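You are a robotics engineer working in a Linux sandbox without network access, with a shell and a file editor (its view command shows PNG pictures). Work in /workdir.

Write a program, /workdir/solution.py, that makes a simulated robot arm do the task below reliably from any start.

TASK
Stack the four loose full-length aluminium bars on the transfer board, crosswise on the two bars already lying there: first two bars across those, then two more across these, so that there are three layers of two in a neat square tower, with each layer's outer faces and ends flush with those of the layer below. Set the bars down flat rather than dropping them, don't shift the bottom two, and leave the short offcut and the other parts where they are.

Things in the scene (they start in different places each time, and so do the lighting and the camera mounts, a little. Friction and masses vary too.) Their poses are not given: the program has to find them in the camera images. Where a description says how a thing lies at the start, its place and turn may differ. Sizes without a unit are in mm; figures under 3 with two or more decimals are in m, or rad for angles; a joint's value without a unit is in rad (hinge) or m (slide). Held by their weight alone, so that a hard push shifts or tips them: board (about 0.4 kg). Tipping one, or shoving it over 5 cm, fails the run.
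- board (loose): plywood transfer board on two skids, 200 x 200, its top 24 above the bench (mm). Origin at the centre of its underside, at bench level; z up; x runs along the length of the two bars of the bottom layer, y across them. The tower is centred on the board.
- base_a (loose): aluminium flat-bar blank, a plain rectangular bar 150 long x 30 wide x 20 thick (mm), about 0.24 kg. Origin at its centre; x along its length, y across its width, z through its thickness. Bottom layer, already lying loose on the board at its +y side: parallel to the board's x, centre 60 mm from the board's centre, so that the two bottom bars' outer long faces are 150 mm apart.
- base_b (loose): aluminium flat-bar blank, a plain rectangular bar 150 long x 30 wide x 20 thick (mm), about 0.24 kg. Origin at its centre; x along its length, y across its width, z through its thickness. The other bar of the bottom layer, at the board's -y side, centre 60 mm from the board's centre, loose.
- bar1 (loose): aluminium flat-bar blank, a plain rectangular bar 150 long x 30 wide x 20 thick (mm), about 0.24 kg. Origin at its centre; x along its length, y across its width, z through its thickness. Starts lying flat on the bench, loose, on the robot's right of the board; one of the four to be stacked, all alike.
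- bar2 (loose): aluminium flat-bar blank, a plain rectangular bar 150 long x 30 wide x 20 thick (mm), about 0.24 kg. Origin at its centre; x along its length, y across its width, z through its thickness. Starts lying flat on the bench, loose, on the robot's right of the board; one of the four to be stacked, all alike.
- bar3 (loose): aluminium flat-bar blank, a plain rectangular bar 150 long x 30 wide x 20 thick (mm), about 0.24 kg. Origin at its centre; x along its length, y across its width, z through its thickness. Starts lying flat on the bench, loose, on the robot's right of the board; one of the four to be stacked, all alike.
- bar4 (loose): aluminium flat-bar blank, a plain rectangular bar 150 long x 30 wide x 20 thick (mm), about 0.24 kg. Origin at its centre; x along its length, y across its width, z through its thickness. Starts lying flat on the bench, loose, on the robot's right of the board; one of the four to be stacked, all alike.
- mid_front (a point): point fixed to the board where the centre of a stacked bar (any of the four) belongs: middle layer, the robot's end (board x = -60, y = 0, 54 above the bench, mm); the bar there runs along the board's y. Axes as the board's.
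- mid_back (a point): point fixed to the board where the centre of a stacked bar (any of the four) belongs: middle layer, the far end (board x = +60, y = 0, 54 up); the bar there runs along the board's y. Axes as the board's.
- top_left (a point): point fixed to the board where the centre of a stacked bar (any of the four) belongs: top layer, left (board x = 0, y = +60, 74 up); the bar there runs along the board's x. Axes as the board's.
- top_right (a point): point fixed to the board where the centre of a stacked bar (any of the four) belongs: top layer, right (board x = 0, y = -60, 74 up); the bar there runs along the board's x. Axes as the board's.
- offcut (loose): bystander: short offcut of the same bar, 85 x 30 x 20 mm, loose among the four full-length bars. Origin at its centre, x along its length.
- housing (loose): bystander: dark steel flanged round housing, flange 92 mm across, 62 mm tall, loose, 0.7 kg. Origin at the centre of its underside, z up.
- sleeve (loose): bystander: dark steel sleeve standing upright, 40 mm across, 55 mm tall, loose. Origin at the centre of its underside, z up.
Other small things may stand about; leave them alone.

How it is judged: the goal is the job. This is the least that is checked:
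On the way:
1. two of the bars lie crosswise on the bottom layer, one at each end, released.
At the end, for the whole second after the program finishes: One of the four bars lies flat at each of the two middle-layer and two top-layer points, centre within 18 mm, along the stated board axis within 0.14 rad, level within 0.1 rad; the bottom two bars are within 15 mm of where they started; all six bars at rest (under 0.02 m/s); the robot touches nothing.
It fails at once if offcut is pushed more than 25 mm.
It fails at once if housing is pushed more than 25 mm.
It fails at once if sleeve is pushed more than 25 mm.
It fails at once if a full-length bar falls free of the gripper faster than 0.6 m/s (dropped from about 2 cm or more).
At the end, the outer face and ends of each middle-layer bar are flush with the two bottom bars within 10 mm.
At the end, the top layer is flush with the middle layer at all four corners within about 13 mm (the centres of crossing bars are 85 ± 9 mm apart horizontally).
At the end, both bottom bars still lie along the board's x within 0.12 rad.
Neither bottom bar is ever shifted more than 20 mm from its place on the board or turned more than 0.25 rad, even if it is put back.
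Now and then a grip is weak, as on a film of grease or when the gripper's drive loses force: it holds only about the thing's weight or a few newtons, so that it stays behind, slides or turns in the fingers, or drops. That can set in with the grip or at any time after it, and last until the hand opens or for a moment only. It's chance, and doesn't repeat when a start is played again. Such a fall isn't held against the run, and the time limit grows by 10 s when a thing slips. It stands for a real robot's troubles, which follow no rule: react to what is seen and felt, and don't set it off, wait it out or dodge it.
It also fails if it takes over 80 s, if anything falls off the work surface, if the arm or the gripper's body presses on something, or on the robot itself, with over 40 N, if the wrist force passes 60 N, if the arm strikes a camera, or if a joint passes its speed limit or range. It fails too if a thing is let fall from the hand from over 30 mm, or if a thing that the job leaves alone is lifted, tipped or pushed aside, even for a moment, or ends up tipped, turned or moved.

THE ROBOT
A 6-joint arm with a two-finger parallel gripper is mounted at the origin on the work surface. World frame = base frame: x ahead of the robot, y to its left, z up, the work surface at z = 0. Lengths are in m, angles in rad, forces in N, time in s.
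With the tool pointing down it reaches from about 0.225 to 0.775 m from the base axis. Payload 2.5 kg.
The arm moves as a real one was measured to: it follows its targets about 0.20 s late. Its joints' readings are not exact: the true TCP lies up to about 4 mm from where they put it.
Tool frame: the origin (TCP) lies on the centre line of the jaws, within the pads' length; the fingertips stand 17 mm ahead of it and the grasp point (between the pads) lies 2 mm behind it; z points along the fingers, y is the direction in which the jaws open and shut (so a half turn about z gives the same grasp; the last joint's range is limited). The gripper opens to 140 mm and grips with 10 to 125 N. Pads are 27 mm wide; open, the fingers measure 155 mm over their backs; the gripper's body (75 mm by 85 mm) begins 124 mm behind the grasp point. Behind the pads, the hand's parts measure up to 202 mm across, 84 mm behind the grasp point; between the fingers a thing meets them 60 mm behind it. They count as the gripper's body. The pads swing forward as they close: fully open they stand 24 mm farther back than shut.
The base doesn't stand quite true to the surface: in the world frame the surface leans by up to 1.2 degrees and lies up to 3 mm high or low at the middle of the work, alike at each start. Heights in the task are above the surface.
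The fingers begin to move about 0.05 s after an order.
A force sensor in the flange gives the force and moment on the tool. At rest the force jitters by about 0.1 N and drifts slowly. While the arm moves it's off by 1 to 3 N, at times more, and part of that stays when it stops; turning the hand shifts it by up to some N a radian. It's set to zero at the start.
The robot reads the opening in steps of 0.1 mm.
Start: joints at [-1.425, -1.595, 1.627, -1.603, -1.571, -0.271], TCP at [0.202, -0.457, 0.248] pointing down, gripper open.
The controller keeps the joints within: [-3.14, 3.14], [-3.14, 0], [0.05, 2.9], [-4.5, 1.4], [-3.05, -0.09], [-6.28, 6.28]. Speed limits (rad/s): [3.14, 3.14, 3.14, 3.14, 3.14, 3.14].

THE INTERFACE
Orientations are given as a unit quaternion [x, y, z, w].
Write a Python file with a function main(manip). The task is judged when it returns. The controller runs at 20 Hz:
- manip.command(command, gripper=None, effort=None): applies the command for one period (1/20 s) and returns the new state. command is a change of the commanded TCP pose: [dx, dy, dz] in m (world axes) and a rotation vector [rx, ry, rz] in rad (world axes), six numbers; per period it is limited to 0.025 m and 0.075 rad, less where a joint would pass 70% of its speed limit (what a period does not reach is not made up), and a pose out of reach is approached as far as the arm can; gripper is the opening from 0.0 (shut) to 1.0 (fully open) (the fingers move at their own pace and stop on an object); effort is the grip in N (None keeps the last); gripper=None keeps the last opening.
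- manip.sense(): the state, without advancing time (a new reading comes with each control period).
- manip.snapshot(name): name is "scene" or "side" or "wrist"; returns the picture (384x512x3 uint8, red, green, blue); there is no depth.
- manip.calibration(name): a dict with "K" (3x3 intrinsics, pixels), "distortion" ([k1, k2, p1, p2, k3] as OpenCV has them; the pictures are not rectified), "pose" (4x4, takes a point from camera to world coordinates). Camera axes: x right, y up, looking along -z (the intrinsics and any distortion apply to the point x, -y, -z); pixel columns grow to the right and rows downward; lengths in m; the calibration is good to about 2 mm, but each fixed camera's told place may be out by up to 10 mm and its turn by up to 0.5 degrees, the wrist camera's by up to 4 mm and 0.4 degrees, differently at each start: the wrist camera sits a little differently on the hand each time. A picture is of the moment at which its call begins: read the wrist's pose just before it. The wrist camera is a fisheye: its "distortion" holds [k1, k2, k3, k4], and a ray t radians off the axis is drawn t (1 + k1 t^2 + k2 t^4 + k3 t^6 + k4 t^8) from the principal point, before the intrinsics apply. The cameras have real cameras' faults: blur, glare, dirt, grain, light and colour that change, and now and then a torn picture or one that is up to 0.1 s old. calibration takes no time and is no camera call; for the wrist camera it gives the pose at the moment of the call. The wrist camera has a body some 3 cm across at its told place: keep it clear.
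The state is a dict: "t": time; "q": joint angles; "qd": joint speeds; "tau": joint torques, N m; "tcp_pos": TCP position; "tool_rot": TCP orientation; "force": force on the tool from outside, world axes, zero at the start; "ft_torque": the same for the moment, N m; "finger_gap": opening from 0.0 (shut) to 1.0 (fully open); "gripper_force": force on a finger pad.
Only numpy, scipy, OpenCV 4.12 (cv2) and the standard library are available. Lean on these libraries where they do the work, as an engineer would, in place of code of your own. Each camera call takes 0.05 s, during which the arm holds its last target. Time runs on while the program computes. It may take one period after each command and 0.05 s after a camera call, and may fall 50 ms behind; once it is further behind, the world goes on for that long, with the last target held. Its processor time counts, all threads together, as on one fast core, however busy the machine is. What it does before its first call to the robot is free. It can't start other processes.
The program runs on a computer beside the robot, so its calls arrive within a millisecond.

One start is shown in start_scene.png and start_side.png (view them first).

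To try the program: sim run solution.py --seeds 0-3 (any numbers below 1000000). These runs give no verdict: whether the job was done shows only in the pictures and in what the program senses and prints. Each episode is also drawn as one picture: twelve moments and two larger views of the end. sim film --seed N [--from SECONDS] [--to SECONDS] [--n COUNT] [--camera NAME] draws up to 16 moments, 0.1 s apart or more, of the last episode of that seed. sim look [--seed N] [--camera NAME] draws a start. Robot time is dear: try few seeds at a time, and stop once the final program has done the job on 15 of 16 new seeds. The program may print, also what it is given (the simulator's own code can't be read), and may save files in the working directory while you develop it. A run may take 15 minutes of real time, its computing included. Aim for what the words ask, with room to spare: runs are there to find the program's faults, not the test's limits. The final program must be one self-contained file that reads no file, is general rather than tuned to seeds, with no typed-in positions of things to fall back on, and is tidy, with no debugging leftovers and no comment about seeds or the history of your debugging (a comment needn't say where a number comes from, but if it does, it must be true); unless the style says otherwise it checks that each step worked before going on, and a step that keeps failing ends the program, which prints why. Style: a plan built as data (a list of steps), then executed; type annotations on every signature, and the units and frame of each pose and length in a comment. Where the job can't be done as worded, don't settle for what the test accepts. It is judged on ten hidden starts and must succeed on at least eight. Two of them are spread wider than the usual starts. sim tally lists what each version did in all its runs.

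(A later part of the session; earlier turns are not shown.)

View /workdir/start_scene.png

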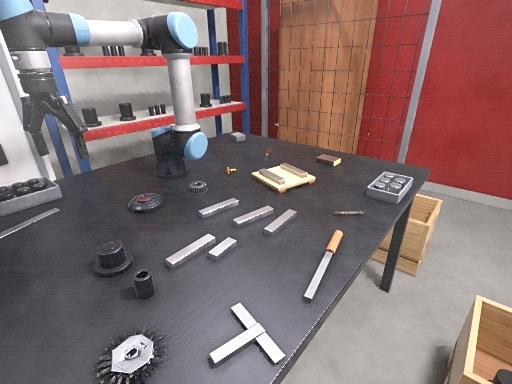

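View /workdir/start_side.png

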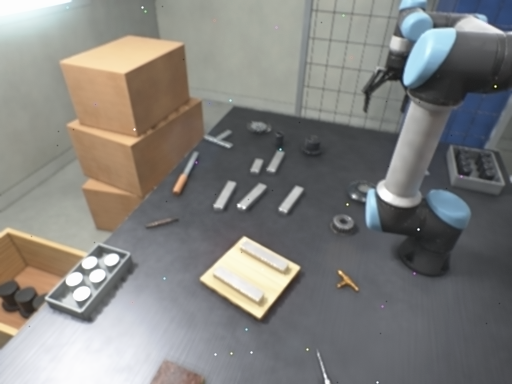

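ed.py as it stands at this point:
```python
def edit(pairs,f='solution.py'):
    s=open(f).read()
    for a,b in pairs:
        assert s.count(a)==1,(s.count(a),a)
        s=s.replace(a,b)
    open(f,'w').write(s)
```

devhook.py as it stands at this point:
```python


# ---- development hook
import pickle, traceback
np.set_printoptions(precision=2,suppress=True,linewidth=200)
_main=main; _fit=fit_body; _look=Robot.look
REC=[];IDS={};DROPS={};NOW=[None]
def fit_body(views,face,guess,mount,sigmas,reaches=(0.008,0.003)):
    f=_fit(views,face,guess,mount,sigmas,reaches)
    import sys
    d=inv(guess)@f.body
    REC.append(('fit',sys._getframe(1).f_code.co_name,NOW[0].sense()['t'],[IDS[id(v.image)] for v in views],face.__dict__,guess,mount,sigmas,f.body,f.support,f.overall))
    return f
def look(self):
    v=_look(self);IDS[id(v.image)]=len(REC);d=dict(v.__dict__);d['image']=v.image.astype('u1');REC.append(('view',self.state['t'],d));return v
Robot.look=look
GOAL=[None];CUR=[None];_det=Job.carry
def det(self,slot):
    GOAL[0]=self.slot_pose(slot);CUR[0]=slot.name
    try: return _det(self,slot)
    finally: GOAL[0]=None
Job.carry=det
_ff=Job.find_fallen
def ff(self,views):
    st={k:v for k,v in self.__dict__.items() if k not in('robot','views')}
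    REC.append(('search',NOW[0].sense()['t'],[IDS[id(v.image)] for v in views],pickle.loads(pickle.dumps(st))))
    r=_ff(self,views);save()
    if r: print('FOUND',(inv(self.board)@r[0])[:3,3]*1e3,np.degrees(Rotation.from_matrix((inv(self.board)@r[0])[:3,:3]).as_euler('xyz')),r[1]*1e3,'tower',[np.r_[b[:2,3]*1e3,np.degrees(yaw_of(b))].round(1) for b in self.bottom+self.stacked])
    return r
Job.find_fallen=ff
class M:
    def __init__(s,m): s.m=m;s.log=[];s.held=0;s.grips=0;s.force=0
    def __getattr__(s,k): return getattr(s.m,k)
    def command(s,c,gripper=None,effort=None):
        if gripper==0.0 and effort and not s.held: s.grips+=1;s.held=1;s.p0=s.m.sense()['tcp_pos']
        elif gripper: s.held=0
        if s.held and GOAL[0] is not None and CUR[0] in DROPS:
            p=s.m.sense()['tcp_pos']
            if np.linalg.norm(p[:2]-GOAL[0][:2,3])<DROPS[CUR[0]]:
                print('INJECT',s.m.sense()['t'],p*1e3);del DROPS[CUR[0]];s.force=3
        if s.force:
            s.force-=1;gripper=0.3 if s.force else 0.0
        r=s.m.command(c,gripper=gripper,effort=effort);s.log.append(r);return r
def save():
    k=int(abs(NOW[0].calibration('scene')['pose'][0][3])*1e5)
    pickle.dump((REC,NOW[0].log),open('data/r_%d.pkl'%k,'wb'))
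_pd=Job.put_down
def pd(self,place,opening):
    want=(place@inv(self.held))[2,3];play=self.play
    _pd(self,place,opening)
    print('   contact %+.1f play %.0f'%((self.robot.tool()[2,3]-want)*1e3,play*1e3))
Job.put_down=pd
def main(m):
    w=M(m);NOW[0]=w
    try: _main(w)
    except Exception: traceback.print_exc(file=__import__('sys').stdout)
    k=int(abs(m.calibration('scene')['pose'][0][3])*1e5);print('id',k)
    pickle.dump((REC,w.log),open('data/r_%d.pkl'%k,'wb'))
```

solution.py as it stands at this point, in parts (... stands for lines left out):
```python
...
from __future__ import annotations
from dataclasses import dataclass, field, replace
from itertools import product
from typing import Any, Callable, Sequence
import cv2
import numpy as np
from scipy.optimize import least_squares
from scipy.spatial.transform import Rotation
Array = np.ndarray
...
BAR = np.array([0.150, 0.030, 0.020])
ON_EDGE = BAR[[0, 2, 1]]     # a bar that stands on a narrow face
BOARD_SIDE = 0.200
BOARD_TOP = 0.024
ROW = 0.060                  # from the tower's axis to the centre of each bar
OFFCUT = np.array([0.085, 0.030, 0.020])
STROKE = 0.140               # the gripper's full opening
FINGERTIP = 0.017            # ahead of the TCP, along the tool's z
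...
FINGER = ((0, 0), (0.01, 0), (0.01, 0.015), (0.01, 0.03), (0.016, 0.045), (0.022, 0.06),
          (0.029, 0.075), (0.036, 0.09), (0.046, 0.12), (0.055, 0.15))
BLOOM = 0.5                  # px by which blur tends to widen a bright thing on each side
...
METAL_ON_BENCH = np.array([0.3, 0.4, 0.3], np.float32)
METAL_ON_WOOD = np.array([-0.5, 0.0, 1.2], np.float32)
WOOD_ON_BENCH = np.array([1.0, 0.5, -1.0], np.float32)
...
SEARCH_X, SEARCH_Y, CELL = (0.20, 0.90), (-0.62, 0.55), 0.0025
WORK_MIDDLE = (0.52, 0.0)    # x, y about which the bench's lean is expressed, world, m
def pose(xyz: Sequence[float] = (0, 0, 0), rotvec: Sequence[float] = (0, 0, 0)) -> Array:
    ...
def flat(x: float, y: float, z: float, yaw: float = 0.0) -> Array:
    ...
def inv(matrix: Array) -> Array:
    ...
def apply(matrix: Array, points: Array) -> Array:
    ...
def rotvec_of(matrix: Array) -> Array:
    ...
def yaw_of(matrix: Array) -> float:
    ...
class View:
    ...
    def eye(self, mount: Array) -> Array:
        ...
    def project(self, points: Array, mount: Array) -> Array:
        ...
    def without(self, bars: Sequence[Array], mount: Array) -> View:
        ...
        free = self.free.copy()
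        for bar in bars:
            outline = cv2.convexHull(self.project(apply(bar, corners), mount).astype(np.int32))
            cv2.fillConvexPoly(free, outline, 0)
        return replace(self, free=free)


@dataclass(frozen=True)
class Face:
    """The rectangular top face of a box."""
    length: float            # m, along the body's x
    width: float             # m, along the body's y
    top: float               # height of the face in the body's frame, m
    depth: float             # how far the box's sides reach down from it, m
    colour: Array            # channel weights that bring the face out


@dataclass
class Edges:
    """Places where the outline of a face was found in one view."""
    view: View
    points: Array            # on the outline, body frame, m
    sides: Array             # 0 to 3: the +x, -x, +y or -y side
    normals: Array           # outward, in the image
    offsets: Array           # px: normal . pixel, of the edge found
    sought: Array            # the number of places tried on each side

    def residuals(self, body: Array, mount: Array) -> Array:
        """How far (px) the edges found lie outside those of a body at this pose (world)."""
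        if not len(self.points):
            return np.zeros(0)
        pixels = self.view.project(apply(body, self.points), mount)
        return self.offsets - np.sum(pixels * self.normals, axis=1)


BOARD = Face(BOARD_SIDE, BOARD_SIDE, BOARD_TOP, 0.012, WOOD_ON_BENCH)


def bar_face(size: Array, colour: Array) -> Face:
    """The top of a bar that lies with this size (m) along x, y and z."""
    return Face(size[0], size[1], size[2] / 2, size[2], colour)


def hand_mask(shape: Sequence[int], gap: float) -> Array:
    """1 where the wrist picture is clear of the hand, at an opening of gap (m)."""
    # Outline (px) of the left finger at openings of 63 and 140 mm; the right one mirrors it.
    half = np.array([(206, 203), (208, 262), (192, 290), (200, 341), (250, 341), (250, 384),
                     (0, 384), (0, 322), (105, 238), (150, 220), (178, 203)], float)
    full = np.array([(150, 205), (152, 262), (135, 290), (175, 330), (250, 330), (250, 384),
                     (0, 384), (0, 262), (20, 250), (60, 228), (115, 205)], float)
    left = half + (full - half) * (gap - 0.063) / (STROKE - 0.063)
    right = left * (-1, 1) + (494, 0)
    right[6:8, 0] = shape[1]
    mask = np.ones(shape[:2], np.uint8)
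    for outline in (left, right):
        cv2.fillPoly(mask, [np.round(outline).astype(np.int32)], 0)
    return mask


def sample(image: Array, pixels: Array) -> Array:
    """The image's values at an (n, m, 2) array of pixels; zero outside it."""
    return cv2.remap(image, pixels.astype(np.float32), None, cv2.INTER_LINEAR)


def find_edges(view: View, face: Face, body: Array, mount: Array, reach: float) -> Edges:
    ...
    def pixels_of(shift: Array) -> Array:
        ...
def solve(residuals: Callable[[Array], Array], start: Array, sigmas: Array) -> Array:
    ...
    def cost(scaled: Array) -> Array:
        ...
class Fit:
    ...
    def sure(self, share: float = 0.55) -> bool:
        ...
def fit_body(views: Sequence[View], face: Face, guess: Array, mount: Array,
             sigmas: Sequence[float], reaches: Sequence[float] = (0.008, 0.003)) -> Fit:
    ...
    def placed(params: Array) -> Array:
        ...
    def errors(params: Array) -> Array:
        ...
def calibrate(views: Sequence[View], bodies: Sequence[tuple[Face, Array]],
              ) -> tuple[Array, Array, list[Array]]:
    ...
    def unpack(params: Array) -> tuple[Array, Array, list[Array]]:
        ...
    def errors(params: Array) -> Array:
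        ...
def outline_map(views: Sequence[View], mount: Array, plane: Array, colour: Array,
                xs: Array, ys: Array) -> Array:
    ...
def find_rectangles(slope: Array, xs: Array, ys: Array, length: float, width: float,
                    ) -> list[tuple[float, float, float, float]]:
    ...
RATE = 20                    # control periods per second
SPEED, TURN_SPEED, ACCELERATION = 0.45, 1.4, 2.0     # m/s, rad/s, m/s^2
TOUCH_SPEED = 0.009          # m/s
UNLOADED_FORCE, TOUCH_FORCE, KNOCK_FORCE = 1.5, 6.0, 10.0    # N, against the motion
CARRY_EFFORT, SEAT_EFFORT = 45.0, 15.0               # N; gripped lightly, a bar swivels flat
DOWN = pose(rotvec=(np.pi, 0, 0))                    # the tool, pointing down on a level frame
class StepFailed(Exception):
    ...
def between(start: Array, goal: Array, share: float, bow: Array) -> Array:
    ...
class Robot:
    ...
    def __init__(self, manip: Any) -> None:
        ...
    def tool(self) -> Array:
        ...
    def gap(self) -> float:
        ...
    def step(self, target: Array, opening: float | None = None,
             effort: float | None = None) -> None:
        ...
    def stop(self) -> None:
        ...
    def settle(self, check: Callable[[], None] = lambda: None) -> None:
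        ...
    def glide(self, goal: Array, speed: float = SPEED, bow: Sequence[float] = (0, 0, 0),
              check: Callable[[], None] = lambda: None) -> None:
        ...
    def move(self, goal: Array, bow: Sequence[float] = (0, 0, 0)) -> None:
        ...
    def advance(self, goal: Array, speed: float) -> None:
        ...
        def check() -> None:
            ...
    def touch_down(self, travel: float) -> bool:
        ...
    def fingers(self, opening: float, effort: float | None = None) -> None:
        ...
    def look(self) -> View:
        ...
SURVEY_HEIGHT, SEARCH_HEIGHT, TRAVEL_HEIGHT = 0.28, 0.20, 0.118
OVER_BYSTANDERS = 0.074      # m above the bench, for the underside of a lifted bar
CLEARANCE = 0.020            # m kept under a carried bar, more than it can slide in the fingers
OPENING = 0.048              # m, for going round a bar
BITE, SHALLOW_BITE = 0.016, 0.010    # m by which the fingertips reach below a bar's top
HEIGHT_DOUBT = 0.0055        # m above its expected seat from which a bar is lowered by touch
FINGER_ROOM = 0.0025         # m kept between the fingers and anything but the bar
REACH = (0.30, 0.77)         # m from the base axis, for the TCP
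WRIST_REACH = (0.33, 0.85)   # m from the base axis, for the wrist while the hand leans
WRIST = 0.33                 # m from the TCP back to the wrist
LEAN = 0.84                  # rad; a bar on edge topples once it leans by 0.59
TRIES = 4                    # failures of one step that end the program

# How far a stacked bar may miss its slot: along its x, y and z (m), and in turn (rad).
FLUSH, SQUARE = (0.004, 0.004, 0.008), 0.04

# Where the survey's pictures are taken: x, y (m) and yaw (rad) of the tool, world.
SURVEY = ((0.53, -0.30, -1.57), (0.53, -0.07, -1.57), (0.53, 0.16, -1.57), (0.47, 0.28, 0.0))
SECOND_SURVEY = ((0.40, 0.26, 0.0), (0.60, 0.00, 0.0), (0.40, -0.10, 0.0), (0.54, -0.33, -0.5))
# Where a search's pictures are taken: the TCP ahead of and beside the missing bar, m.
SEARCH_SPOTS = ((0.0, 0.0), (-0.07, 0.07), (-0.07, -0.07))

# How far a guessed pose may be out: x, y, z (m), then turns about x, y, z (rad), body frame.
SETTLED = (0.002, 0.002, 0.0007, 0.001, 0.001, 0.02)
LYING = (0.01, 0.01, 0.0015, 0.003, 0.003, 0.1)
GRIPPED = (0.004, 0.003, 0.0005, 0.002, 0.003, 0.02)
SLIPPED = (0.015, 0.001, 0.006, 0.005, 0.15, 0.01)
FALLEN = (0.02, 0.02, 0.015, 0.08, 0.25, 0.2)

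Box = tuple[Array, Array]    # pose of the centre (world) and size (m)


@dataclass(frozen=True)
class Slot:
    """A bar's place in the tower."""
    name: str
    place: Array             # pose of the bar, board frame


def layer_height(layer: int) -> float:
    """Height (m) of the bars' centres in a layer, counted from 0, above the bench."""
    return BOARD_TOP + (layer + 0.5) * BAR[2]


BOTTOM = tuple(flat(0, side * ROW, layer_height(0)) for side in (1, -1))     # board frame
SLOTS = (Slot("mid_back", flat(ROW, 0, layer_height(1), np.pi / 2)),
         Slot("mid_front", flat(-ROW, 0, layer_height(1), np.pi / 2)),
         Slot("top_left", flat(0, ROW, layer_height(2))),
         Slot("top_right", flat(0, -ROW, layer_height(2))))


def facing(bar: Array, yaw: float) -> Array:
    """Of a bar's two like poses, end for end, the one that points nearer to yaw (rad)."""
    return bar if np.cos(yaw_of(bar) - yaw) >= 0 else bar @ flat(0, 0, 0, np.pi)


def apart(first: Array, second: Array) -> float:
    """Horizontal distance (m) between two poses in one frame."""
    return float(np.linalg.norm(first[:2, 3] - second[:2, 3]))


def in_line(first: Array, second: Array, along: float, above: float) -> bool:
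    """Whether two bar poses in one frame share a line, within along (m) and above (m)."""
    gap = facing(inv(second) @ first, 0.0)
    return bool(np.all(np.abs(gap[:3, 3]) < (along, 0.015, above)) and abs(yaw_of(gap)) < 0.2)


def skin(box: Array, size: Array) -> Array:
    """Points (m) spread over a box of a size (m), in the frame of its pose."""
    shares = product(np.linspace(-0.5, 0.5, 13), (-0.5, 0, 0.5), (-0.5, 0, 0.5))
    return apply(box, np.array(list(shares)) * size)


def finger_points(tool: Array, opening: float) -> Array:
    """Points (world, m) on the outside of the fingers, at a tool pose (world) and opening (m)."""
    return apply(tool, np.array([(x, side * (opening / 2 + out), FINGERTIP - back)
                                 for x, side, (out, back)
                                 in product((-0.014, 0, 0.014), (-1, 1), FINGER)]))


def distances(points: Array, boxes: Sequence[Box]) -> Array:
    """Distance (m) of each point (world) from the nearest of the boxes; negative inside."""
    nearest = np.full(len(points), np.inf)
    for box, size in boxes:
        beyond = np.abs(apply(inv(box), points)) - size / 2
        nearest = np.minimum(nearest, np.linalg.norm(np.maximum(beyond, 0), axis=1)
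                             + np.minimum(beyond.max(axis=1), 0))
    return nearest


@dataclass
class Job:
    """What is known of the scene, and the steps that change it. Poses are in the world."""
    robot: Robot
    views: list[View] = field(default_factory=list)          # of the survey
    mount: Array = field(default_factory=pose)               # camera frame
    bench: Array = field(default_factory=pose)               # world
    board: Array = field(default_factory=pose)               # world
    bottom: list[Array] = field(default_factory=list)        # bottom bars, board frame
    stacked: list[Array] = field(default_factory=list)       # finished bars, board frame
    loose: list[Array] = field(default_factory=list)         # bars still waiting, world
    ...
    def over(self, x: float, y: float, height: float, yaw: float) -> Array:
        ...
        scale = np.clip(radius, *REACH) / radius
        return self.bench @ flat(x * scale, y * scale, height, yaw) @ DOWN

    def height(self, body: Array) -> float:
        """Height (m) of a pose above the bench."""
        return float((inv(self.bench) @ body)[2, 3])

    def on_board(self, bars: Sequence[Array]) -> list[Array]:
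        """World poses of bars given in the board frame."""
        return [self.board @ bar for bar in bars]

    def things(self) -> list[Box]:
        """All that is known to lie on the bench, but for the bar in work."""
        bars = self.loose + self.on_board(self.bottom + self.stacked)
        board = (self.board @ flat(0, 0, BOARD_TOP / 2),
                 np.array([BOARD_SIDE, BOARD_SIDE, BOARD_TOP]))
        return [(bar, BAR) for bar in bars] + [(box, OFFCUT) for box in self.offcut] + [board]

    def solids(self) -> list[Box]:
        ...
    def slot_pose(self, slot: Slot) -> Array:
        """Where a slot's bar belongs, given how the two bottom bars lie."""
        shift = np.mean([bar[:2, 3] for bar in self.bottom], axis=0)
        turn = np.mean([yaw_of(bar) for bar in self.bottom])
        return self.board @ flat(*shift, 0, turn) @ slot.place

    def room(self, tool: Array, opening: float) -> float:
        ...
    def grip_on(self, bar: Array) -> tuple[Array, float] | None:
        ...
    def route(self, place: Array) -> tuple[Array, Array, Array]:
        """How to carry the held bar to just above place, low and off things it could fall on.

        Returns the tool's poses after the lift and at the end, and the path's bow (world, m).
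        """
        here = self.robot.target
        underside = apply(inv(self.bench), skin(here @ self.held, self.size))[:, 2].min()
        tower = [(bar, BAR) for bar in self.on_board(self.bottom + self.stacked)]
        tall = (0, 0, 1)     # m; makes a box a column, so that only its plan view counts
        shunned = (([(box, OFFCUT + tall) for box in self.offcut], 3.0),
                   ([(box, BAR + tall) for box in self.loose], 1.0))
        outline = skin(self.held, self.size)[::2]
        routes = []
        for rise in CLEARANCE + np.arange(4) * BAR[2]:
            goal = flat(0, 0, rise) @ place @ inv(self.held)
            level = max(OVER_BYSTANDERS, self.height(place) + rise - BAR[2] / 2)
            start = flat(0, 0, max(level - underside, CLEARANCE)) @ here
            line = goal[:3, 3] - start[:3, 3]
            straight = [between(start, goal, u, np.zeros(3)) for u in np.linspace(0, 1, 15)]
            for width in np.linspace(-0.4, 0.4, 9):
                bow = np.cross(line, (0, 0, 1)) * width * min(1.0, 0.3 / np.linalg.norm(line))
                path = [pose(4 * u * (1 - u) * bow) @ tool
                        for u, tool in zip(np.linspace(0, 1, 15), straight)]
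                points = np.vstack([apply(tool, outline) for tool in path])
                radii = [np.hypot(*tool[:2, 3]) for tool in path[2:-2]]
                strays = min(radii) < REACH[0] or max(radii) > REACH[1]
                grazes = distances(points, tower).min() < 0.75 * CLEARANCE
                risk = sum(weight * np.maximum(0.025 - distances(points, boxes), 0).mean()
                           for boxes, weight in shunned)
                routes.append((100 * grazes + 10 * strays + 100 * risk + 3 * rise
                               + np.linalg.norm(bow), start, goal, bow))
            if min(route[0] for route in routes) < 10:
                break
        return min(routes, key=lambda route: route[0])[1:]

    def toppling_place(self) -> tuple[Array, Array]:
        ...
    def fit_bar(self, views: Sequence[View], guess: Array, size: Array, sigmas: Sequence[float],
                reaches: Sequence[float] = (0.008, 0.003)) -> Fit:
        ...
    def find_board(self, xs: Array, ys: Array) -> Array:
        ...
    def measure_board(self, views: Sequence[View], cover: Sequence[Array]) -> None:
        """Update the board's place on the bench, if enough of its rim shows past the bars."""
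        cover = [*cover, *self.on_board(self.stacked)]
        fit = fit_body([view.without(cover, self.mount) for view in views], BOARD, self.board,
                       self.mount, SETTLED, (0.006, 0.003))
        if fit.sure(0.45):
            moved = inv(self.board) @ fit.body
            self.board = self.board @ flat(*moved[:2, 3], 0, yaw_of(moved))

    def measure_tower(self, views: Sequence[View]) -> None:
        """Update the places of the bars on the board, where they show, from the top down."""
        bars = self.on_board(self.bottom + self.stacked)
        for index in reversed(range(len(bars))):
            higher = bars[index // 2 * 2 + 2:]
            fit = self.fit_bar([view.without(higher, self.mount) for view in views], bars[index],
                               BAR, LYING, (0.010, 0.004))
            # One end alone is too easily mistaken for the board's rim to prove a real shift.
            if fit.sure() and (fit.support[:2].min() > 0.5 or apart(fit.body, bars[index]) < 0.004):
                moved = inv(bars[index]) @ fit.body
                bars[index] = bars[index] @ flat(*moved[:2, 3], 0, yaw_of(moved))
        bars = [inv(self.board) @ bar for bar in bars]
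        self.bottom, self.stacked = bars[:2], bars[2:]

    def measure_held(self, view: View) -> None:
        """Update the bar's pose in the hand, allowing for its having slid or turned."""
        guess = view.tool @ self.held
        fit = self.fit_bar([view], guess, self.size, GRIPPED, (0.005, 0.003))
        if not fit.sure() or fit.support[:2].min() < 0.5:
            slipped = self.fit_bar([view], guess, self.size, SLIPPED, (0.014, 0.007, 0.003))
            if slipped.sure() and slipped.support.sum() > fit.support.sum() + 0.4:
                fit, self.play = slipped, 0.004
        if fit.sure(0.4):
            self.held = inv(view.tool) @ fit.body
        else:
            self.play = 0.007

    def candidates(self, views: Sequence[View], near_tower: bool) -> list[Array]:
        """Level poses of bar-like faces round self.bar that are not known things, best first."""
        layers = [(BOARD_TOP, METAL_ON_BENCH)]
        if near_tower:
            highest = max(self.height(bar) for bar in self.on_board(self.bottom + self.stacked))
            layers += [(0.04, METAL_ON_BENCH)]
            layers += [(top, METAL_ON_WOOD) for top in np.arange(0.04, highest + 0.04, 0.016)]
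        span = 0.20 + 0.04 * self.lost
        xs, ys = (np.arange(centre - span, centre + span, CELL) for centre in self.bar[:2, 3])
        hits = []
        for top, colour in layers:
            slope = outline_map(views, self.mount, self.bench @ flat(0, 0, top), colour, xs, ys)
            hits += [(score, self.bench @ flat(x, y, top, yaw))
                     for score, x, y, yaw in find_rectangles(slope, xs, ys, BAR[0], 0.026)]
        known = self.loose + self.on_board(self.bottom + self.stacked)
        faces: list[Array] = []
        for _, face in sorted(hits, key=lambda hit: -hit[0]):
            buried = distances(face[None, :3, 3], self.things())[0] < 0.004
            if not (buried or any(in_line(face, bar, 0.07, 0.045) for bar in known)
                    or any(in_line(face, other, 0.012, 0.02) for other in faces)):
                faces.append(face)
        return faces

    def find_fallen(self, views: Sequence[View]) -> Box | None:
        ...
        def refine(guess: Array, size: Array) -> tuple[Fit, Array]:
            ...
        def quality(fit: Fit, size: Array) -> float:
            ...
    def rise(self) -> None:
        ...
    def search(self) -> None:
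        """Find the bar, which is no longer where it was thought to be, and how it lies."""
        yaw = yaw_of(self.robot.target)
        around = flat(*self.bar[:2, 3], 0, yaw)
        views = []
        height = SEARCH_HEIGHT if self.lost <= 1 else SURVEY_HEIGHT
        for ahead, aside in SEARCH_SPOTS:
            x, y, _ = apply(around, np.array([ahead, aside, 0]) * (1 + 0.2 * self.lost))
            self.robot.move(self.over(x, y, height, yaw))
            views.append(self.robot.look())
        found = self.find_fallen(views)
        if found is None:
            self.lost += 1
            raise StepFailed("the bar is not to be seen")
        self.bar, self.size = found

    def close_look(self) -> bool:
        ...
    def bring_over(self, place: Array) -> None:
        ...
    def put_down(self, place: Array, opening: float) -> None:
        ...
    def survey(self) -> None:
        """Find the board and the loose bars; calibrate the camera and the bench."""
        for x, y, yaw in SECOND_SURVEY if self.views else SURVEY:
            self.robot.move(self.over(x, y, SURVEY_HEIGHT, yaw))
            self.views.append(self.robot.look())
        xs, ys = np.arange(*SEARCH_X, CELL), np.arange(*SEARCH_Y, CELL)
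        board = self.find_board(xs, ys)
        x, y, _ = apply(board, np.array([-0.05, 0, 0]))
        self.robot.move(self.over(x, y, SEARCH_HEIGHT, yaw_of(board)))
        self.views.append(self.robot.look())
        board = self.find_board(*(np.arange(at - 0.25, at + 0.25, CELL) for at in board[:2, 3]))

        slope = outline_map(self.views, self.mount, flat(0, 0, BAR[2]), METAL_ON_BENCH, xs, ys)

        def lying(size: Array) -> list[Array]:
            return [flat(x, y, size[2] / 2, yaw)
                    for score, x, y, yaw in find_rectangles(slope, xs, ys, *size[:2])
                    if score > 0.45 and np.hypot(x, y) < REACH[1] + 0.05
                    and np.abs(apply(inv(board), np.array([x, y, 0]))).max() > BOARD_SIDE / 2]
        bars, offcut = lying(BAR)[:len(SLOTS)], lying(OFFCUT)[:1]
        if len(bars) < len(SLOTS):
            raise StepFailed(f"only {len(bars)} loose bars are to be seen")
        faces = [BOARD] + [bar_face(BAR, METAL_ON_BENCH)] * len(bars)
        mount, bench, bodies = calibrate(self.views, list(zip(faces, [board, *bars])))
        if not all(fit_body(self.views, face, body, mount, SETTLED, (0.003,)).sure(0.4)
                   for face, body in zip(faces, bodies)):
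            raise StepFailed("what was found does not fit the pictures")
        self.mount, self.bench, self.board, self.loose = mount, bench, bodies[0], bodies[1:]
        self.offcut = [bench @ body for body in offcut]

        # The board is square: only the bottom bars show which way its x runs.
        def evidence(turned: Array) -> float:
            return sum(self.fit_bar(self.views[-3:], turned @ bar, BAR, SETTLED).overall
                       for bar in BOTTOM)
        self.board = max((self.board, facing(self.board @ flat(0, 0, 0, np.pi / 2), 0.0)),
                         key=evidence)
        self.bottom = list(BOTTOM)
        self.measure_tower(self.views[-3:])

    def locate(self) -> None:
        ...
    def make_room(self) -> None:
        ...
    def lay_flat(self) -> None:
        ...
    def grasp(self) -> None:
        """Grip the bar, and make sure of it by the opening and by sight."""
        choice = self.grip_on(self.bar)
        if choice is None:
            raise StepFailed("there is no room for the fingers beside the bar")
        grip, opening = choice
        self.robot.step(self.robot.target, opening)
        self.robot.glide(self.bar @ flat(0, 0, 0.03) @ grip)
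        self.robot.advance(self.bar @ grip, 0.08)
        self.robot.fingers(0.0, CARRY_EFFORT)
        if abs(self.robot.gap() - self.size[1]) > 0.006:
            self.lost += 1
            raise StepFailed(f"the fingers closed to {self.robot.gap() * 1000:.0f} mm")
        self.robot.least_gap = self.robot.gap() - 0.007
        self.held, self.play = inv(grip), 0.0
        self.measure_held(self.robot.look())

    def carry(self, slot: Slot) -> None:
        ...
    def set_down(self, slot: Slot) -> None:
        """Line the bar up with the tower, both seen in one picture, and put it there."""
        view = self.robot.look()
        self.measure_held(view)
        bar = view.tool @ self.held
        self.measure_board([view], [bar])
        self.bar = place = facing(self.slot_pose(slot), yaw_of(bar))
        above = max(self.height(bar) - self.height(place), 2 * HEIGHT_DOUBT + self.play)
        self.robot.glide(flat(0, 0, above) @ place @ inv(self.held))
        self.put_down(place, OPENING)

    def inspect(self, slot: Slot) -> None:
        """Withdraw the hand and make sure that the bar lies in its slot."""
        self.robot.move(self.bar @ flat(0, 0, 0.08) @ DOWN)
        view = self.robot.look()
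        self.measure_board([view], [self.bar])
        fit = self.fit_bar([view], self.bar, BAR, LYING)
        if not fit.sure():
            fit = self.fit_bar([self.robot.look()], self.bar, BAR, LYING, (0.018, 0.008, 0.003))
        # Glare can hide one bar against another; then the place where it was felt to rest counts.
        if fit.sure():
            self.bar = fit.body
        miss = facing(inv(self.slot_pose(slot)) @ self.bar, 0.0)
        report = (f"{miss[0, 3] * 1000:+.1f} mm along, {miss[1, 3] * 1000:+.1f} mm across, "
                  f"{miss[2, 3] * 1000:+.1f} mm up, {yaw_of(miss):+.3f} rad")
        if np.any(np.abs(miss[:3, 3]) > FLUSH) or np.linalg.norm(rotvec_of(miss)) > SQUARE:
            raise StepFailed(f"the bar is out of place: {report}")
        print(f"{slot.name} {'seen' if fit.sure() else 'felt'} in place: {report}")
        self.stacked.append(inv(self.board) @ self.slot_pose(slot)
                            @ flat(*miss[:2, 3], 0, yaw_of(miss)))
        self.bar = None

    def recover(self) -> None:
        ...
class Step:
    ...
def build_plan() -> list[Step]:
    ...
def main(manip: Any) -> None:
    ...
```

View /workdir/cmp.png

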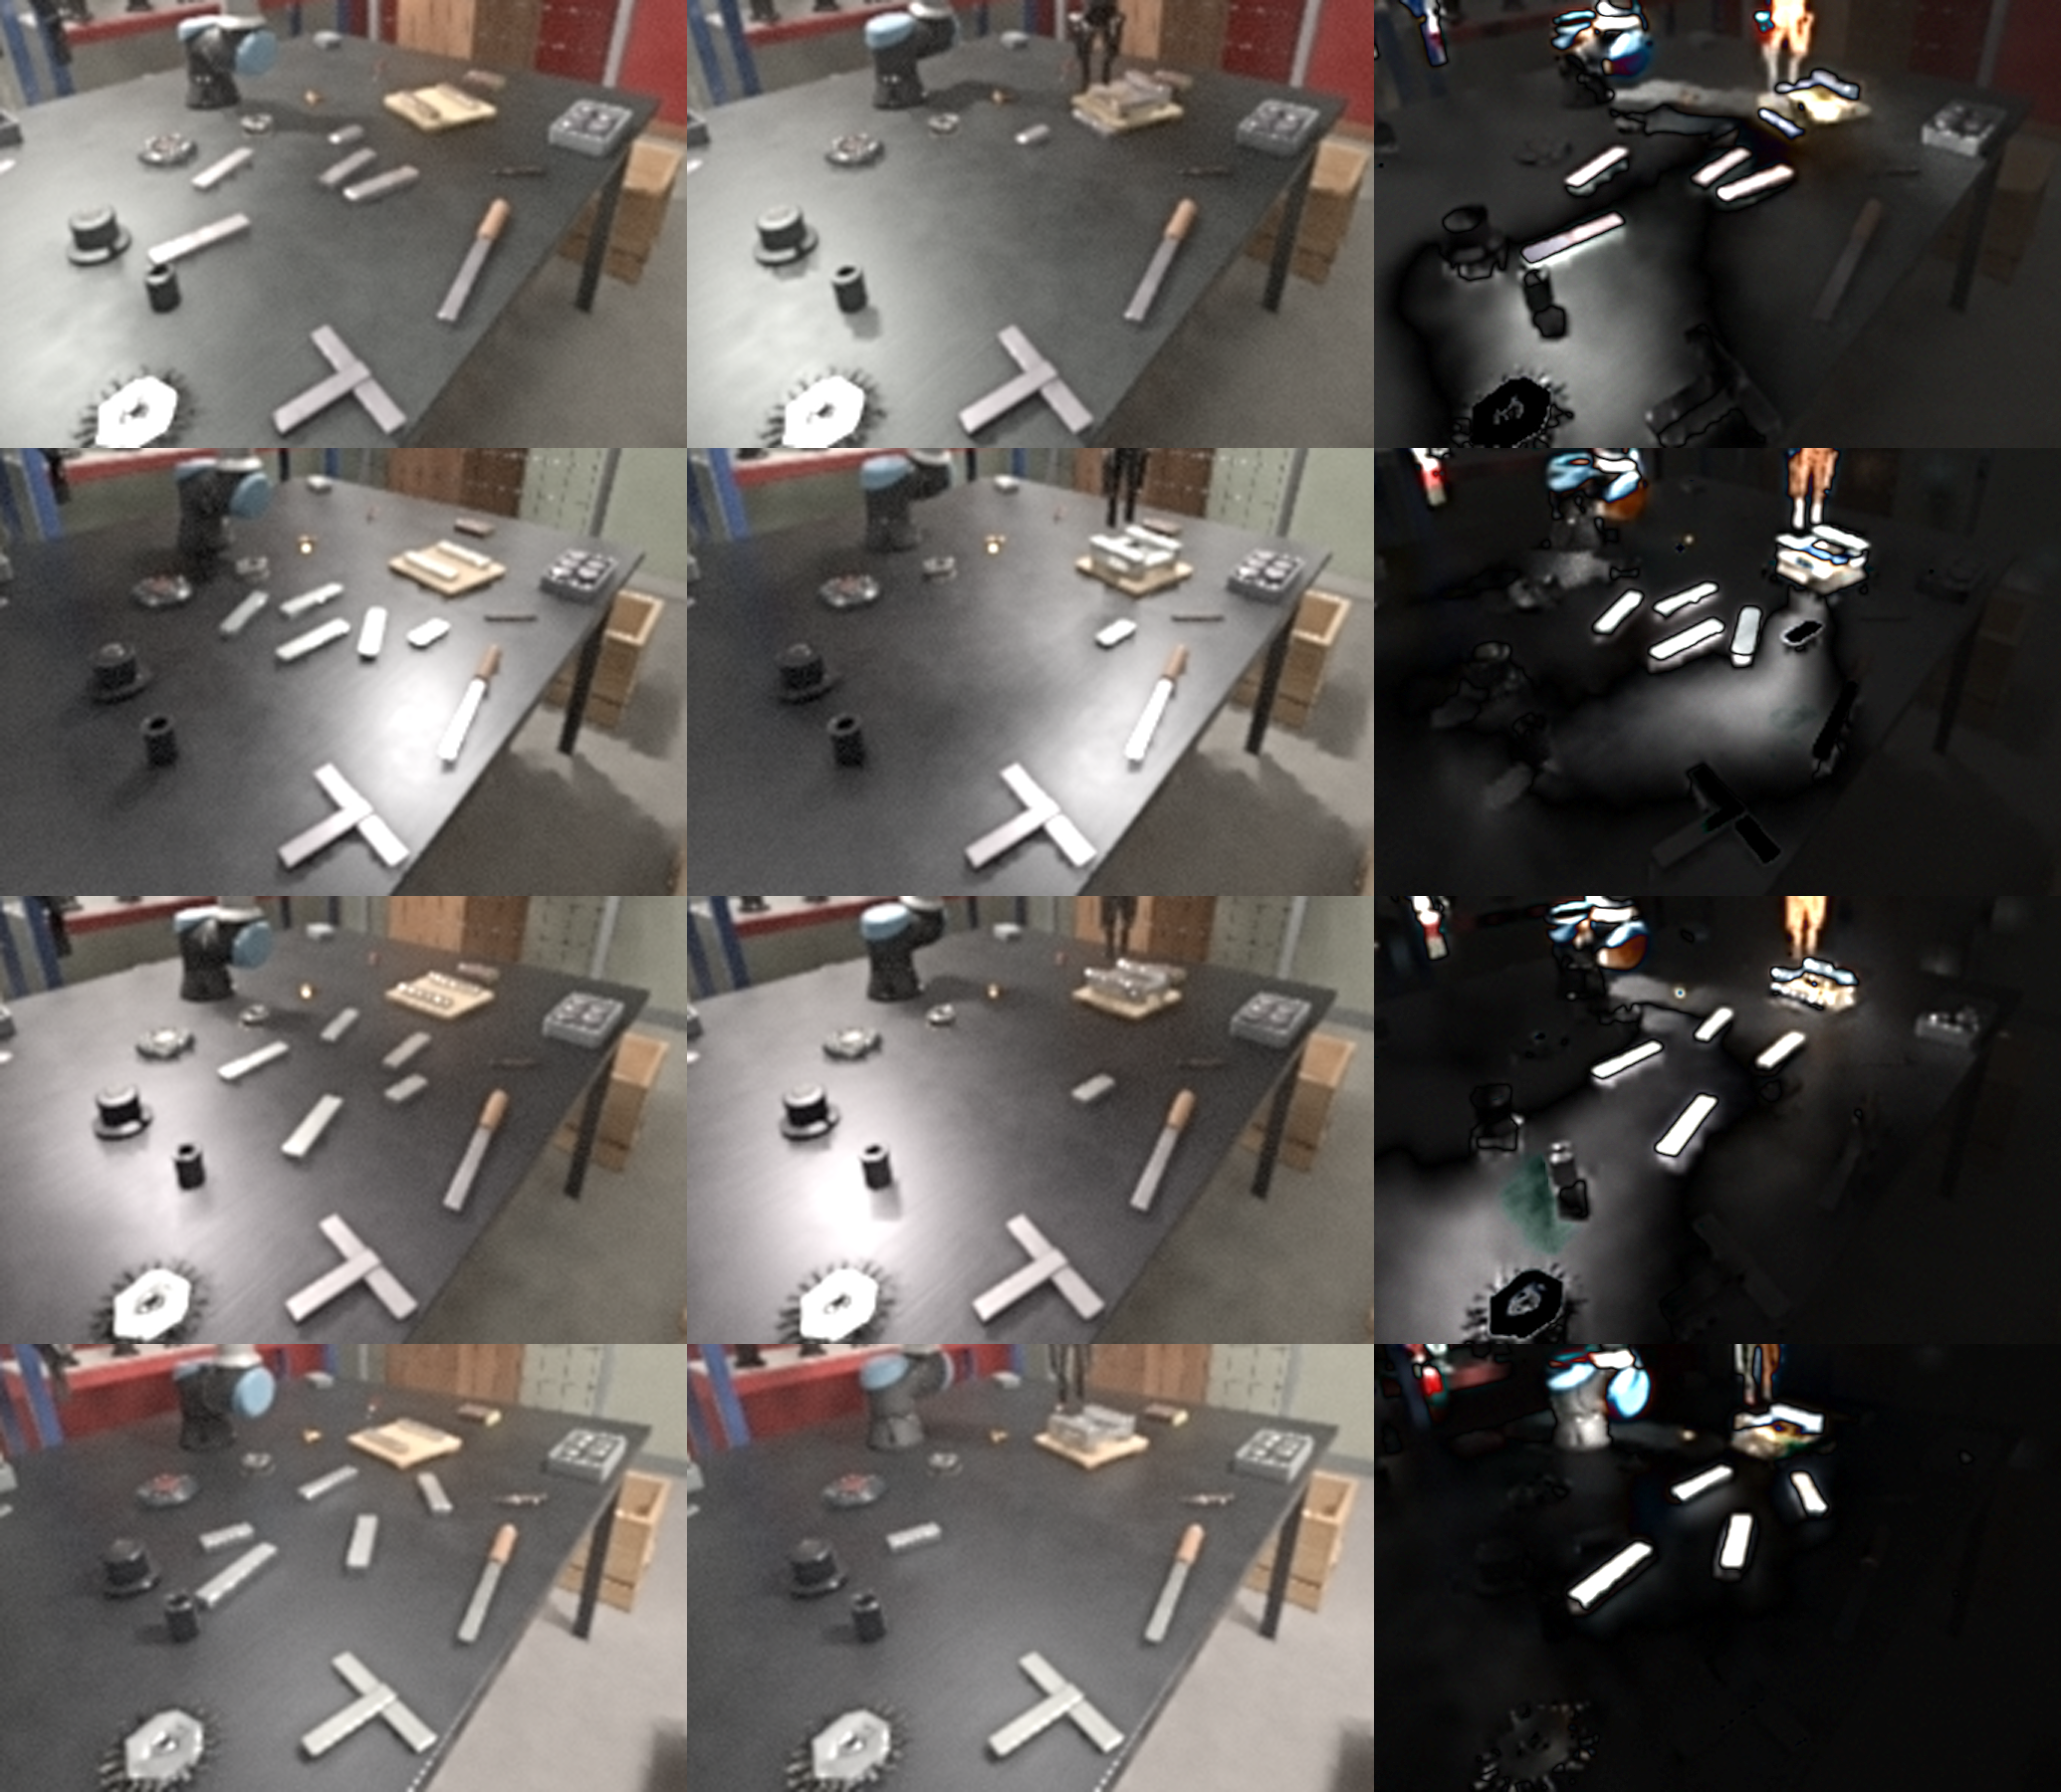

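```bash
cd /workdir; python3 -c "
import cv2,numpy as np
a=[cv2.resize(cv2.imread(f'pics/film_19_{s}.png')[775:1005,120:400],None,fx=2.2,fy=2.2,interpolation=cv2.INTER_CUBIC) for s in (4,5,6)]
cv2.imwrite('cmp.png',np.hstack(a))"
cp solution.py v15.py; python3 - <<'E'
from ed import edit
s=open('solution.py').read()
a=s.index('    def measure_tower(');b=s.index('    def candidates(')
s=s[:a]+'''    def measure_tower(self, views: Sequence[View]) -> None:
        """Update the places of the bars on the board, where they show, from the top down."""
        for name in reversed(self.tower):
            bar = self.board @ self.tower[name]
            higher = [other for other in self.tower_bars()
                      if self.height(other) > self.height(bar) + BAR[2] / 2]
            fit = self.fit_bar([view.without(higher, self.mount) for view in views], bar, BAR,
                               LYING, (0.010, 0.004))
            # One end alone is too easily mistaken for the board's rim to prove a real shift.
            if fit.sure() and (fit.support[:2].min() > 0.5 or apart(fit.body, bar) < 0.004):
                self.tower[name] = self.tower[name] @ levelled(inv(bar) @ fit.body)

    def measure_held(self, view: View, lifted: bool) -> None:
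        """Update the bar's pose in the hand; once lifted, it may have slid or turned there."""
        guess = view.tool @ self.held
        fit = self.fit_bar([view], guess, self.size, GRIPPED, (0.005, 0.003))
        if lifted and not (fit.sure() and fit.support[:2].min() > 0.5):
            slipped = self.fit_bar([view], guess, self.size, SLIPPED, (0.014, 0.007, 0.003))
            # A bar cannot climb in the fingers: such a fit has taken the hand for its end.
            climbed = slipped.body[2, 3] - guess[2, 3] > 0.001
            if slipped.sure() and not climbed and slipped.support.sum() > fit.support.sum() + 0.4:
                fit, self.play = slipped, 0.004
        if fit.sure(0.4):
            self.held = inv(view.tool) @ fit.body
        else:
            self.play = 0.007

'''+s[b:]
a=s.index('@dataclass(frozen=True)\nclass Step:')
s=s[:a]+'''@dataclass(frozen=True)
class Step:
    """One line of the plan: an action that raises StepFailed unless it has worked."""
    name: str
    action: Callable[..., None]      # a method of Job
    arguments: tuple[Slot, ...]
    retry: int                       # index of the step to go back to on failure
    fills: str | None = None         # the slot it works on; it is skipped while that is filled


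def build_plan() -> list[Step]:
    """The survey; then, layer by layer, seven steps for each bar and a check of the two."""
    plan = [Step("survey the bench", Job.survey, (), 0)]
    for layer in LAYERS:
        layer_start = len(plan)
        for slot in layer:
            start = len(plan)
            plan += [Step(f"{slot.name}: {name}", action, arguments, start, slot.name)
                     for name, action, arguments in (
                         ("locate a bar", Job.locate, ()),
                         ("make room round it", Job.make_room, ()),
                         ("lay it flat", Job.lay_flat, ()),
                         ("grasp it", Job.grasp, ()),
                         ("carry it", Job.carry, (slot,)),
                         ("set it down", Job.set_down, (slot,)),
                         ("inspect it", Job.inspect, (slot,)))]
        plan.append(Step("check the layer", Job.check_layer, layer, layer_start))
    return plan


def main(manip: Any) -> None:
    """Run the plan, going back after a failure, until it ends or one step keeps failing."""
    plan = build_plan()
    failures = [0] * len(plan)
    job = Job(Robot(manip))
    index = 0
    while index < len(plan):
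        step = plan[index]
        try:
            if step.fills not in job.tower:
                step.action(job, *step.arguments)
            index += 1
        except StepFailed as failure:
            print(f"{job.robot.state['t']:.1f} s, {step.name}: {failure}")
            job.recover()
            failures[index] += 1
            if failures[index] >= TRIES:
                print(f"Giving up: '{step.name}' failed {TRIES} times.")
                return
            index = step.retry
    print(f"The tower is finished at {job.robot.state['t']:.1f} s.")
'''
open('solution.py','w').write(s)
edit([
('''BOTTOM = tuple(flat(0, side * ROW, layer_height(0)) for side in (1, -1))     # board frame
SLOTS = (Slot("mid_back", flat(ROW, 0, layer_height(1), np.pi / 2)),
         Slot("mid_front", flat(-ROW, 0, layer_height(1), np.pi / 2)),
         Slot("top_left", flat(0, ROW, layer_height(2))),
         Slot("top_right", flat(0, -ROW, layer_height(2))))
''','''BOTTOM = (Slot("base_a", flat(0, ROW, layer_height(0))),
          Slot("base_b", flat(0, -ROW, layer_height(0))))
LAYERS = ((Slot("mid_back", flat(ROW, 0, layer_height(1), np.pi / 2)),
           Slot("mid_front", flat(-ROW, 0, layer_height(1), np.pi / 2))),
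          (Slot("top_left", flat(0, ROW, layer_height(2))),
           Slot("top_right", flat(0, -ROW, layer_height(2)))))
LOOSE_BARS = sum(len(layer) for layer in LAYERS)
'''),
('''def apart(''','''def levelled(shift: Array) -> Array:
    """The part of a change of pose (in any frame) that lies in the x-y plane."""
    return flat(*shift[:2, 3], 0, yaw_of(shift))


def describe(miss: Array) -> str:
    """In words, how a bar at a pose (its slot's frame) misses the slot."""
    return (f"{miss[0, 3] * 1000:+.1f} mm along, {miss[1, 3] * 1000:+.1f} mm across, "
            f"{miss[2, 3] * 1000:+.1f} mm up, {yaw_of(miss):+.3f} rad")


def apart('''),
('''    bottom: list[Array] = field(default_factory=list)        # bottom bars, board frame
    stacked: list[Array] = field(default_factory=list)       # finished bars, board frame
''','''    tower: dict[str, Array] = field(default_factory=dict)    # bars by slot name, board frame
'''),
('''    def on_board(self, bars: Sequence[Array]) -> list[Array]:
        """World poses of bars given in the board frame."""
        return [self.board @ bar for bar in bars]
''','''    def tower_bars(self) -> list[Array]:
        """World poses of the bars that are in their slots."""
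        return [self.board @ bar for bar in self.tower.values()]
'''),
('''        shift = np.mean([bar[:2, 3] for bar in self.bottom], axis=0)
        turn = np.mean([yaw_of(bar) for bar in self.bottom])
''','''        bottom = [self.tower[base.name] for base in BOTTOM]
        shift = np.mean([bar[:2, 3] for bar in bottom], axis=0)
        turn = np.mean([yaw_of(bar) for bar in bottom])
'''),
("cover = [*cover, *self.on_board(self.stacked)]","cover = [*cover, *(bar for bar in self.tower_bars() if self.height(bar) > layer_height(1) - 0.01)]"),
('''            moved = inv(self.board) @ fit.body
            self.board = self.board @ flat(*moved[:2, 3], 0, yaw_of(moved))
''','''            self.board = self.board @ levelled(inv(self.board) @ fit.body)
'''),
("lying(BAR)[:len(SLOTS)]","lying(BAR)[:LOOSE_BARS]"),("if len(bars) < len(SLOTS):","if len(bars) < LOOSE_BARS:"),
('''turned @ bar, BAR, SETTLED).overall
                       for bar in BOTTOM)''','''turned @ base.place, BAR, SETTLED).overall
                       for base in BOTTOM)'''),
("self.bottom = list(BOTTOM)","self.tower = {base.name: base.place for base in BOTTOM}"),
("self.measure_held(self.robot.look())","self.measure_held(self.robot.look(), lifted=False)"),
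("        self.measure_held(view)\n","        self.measure_held(view, lifted=True)\n"),
('''        report = (f"{miss[0, 3] * 1000:+.1f} mm along, {miss[1, 3] * 1000:+.1f} mm across, "
                  f"{miss[2, 3] * 1000:+.1f} mm up, {yaw_of(miss):+.3f} rad")
''',''),
("out of place: {report}","out of place: {describe(miss)}"),("in place: {report}","in place: {describe(miss)}"),
('''        self.stacked.append(inv(self.board) @ self.slot_pose(slot)
                            @ flat(*miss[:2, 3], 0, yaw_of(miss)))
        self.bar = None
''','''        self.tower[slot.name] = inv(self.board) @ self.slot_pose(slot) @ levelled(miss)
        self.bar = None

    def check_layer(self, *slots: Slot) -> None:
        """Look down on a finished layer; take up again a bar that has since been knocked."""
        centre = facing(self.board, yaw_of(self.robot.target))
        yaw = yaw_of(self.robot.target)
        x, y, _ = apply(flat(*centre[:2, 3], 0, yaw), np.array([-0.05, 0, 0]))
        self.robot.move(self.over(x, y, SEARCH_HEIGHT, yaw))
        view = self.robot.look()
        for slot in slots:
            place = self.slot_pose(slot)
            fit = self.fit_bar([view], self.board @ self.tower[slot.name], BAR, LYING)
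            if not (fit.sure() and fit.weakest > 0.5):
                others = [self.fit_bar([view], place @ flat(along, 0, 0, turn), BAR, LYING,
                                       (0.016, 0.008, 0.003))
                          for along, turn in product((0, -0.02, 0.02), (0, -0.15, 0.15))]
                other = max(others, key=lambda tried: tried.overall + tried.weakest)
                if other.weakest > 0.6 and other.overall > fit.overall:
                    fit = other
            miss = facing(inv(place) @ fit.body, 0.0)
            if not fit.sure():
                print(f"{slot.name} is too poorly seen to be checked again.")
            elif fit.weakest > 0.5 and (np.abs(miss[:2, 3]).max() > KNOCKED
                                        or abs(yaw_of(miss)) > 2 * SQUARE):
                del self.tower[slot.name]
                self.bar = place @ levelled(miss)
                raise StepFailed(f"{slot.name} has moved: {describe(miss)}")
'''),
('''        centre = facing(self.board, yaw_of(self.robot.target))
        yaw = yaw_of(self.robot.target)
        x, y, _ = apply(flat(*centre[:2, 3], 0, yaw)''','''        yaw = yaw_of(self.robot.target)
        x, y, _ = apply(flat(*self.board[:2, 3], 0, yaw)'''),
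("FLUSH, SQUARE = (0.004, 0.004, 0.008), 0.04\n","FLUSH, SQUARE = (0.004, 0.004, 0.008), 0.04\nKNOCKED = 0.006              # m out of its slot at which a bar already passed is laid again\n"),
('''        cover = [*cover, *(bar for bar in self.tower_bars() if self.height(bar) > layer_height(1) - 0.01)]
''','''        cover = [*cover, *self.tower_bars()[len(BOTTOM):]]
'''),
])
s=open('solution.py').read().replace("self.on_board(self.bottom + self.stacked)","self.tower_bars()")
open('solution.py','w').write(s)
edit([("for b in self.bottom+self.stacked","for b in self.tower.values()")],'devhook.py')
E
grep -n "on_board\|self.stacked\|self.bottom\|SLOTS" solution.py; awk 'length>100{print FNR": "$0}' solution.py
cat > knock.py <<'E'
_ins=Job.inspect;_sd=Job.set_down;_sp=Job.slot_pose;BAD={'mid_back':flat(.011,0,0),'top_left':flat(0,-.008,0,.13)};ON=[None]
def sp(self,slot): return _sp(self,slot)@(BAD[slot.name] if ON[0]==slot.name else np.eye(4))
def sd(self,slot):
    ON[0]=slot.name if slot.name in BAD else None;_sd(self,slot)
def ins(self,slot):
    _ins(self,slot)
    if ON[0]: ON[0]=None;del BAD[slot.name];self.tower[slot.name]=inv(self.board)@_sp(self,slot);print('MISPLACED',slot.name)
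Job.slot_pose=sp;Job.set_down=sd;Job.inspect=ins
E
cat solution.py devhook.py knock.py > dev.py; sim run dev.py --seeds 20-21 | cut -c1-170; cat solution.py devhook.py > dev2.py;  sim run dev2.py --seeds 105,0 | cut -c1-170
```

View /workdir/cmp.png

```text
seed 20: ran (58.91 s, 1.21 s of it while the program computed)
  peaks (forces smoothed over 0.04 s; joint_speed as a share of its limit): {'wrist_N': 13.77, 'joint_speed': 0.41}
  printed:
       contact -0.0 play 0
    mid_back seen in place: -0.2 mm along, -0.6 mm across, +0.6 mm up, +0.003 rad
    MISPLACED mid_back
       contact +0.4 play 0
    mid_front seen in place: +0.1 mm along, -0.6 mm across, +0.2 mm up, -0.002 rad
       contact +0.2 play 0
    top_left seen in place: +0.3 mm along, +0.6 mm across, +1.0 mm up, +0.008 rad
    MISPLACED top_left
       contact +1.2 play 0
    top_right seen in place: +0.3 mm along, -0.3 mm across, +1.3 mm up, +0.009 rad
    49.9 s, check the layer: top_left has moved: -0.2 mm along, -7.4 mm across, -0.0 mm up, +0.127 rad
       contact +1.0 play 0
    top_left seen in place: +0.1 mm along, -0.0 mm across, +0.8 mm up, +0.006 rad
    The tower is finished at 57.6 s.
    id 111495
seed 21: ran (67.23 s, 2.43 s of it while the program computed)
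  peaks (forces smoothed over 0.04 s; joint_speed as a share of its limit): {'wrist_N': 10.01, 'joint_speed': 0.41}
  printed:
       contact +0.5 play 0
    mid_back seen in place: -0.0 mm along, -0.4 mm across, +0.3 mm up, -0.004 rad
    MISPLACED mid_back
       contact +1.6 play 0
    mid_front seen in place: +1.1 mm along, -0.0 mm across, +3.5 mm up, +0.005 rad
       contact +1.0 play 0
    top_left seen in place: +0.9 mm along, +0.1 mm across, +3.0 mm up, +0.005 rad
    MISPLACED top_left
    43.5 s, top_right: carry it: the bar slipped out of the fingers
       contact +1.1 play 0
    top_right seen in place: +0.3 mm along, -0.3 mm across, +1.8 mm up, +0.010 rad
    53.0 s, check the layer: top_left has moved: +0.3 mm along, +7.3 mm across, +0.0 mm up, -0.008 rad
    FOUND [ 1.4  53.41 73.17] [  -5.45   -0.71 -171.54] [150.  30.  20.] tower [array([ 1.1, 60.8, -0.2]), array([  1.8, -59.7,   0.4]), array([61.3,  1.9, 89.4]), array(
       contact +3.0 play 0
    top_left seen in place: -0.4 mm along, -0.6 mm across, +3.3 mm up, +0.016 rad
    The tower is finished at 65.9 s.
    id 110363
seed 20 drawn, picture: /workdir/pics/film_55_20.png
seed 21 drawn, picture: /workdir/pics/film_55_21.png
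2 run
seed 105: ran (58.08 s, 2.12 s of it while the program computed)
  peaks (forces smoothed over 0.04 s; joint_speed as a share of its limit): {'wrist_N': 11.83, 'joint_speed': 0.41}
  printed:
    14.6 s, mid_back: carry it: the bar slipped out of the fingers
       contact +0.1 play 0
    mid_back seen in place: +0.3 mm along, -0.5 mm across, +2.3 mm up, -0.001 rad
       contact +0.5 play 0
    mid_front seen in place: -0.3 mm along, -0.7 mm across, -0.4 mm up, -0.001 rad
       contact +0.7 play 0
    top_left seen in place: +0.7 mm along, +0.0 mm across, +2.2 mm up, +0.002 rad
       contact +1.7 play 0
    top_right seen in place: +0.4 mm along, -0.0 mm across, +2.2 mm up, +0.001 rad
    The tower is finished at 56.7 s.
    id 110638
seed 0: stopped at 32.81 s: the force at the wrist passed 60 N (32.81 s, 1.15 s of it while the program computed)
  peaks (forces smoothed over 0.04 s; joint_speed as a share of its limit): {'wrist_N': 62.02, 'joint_speed': 0.41}
  printed:
    13.1 s, mid_back: carry it: the bar slipped out of the fingers
       contact +0.4 play 0
    mid_back seen in place: +0.2 mm along, -0.6 mm across, +1.8 mm up, +0.001 rad
       contact +0.3 play 0
    mid_front seen in place: +0.2 mm along, -0.4 mm across, +1.8 mm up, +0.004 rad
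    30.4 s, check the layer: mid_front has moved: -19.0 mm along, +16.3 mm across, +0.1 mm up, -0.000 rad
    32.8 s, mid_front: grasp it: the hand met something in its way
seed 0 drawn, picture: /workdir/pics/film_57_0.png
seed 105 drawn, picture: /workdir/pics/film_57_105.png
2 run
```

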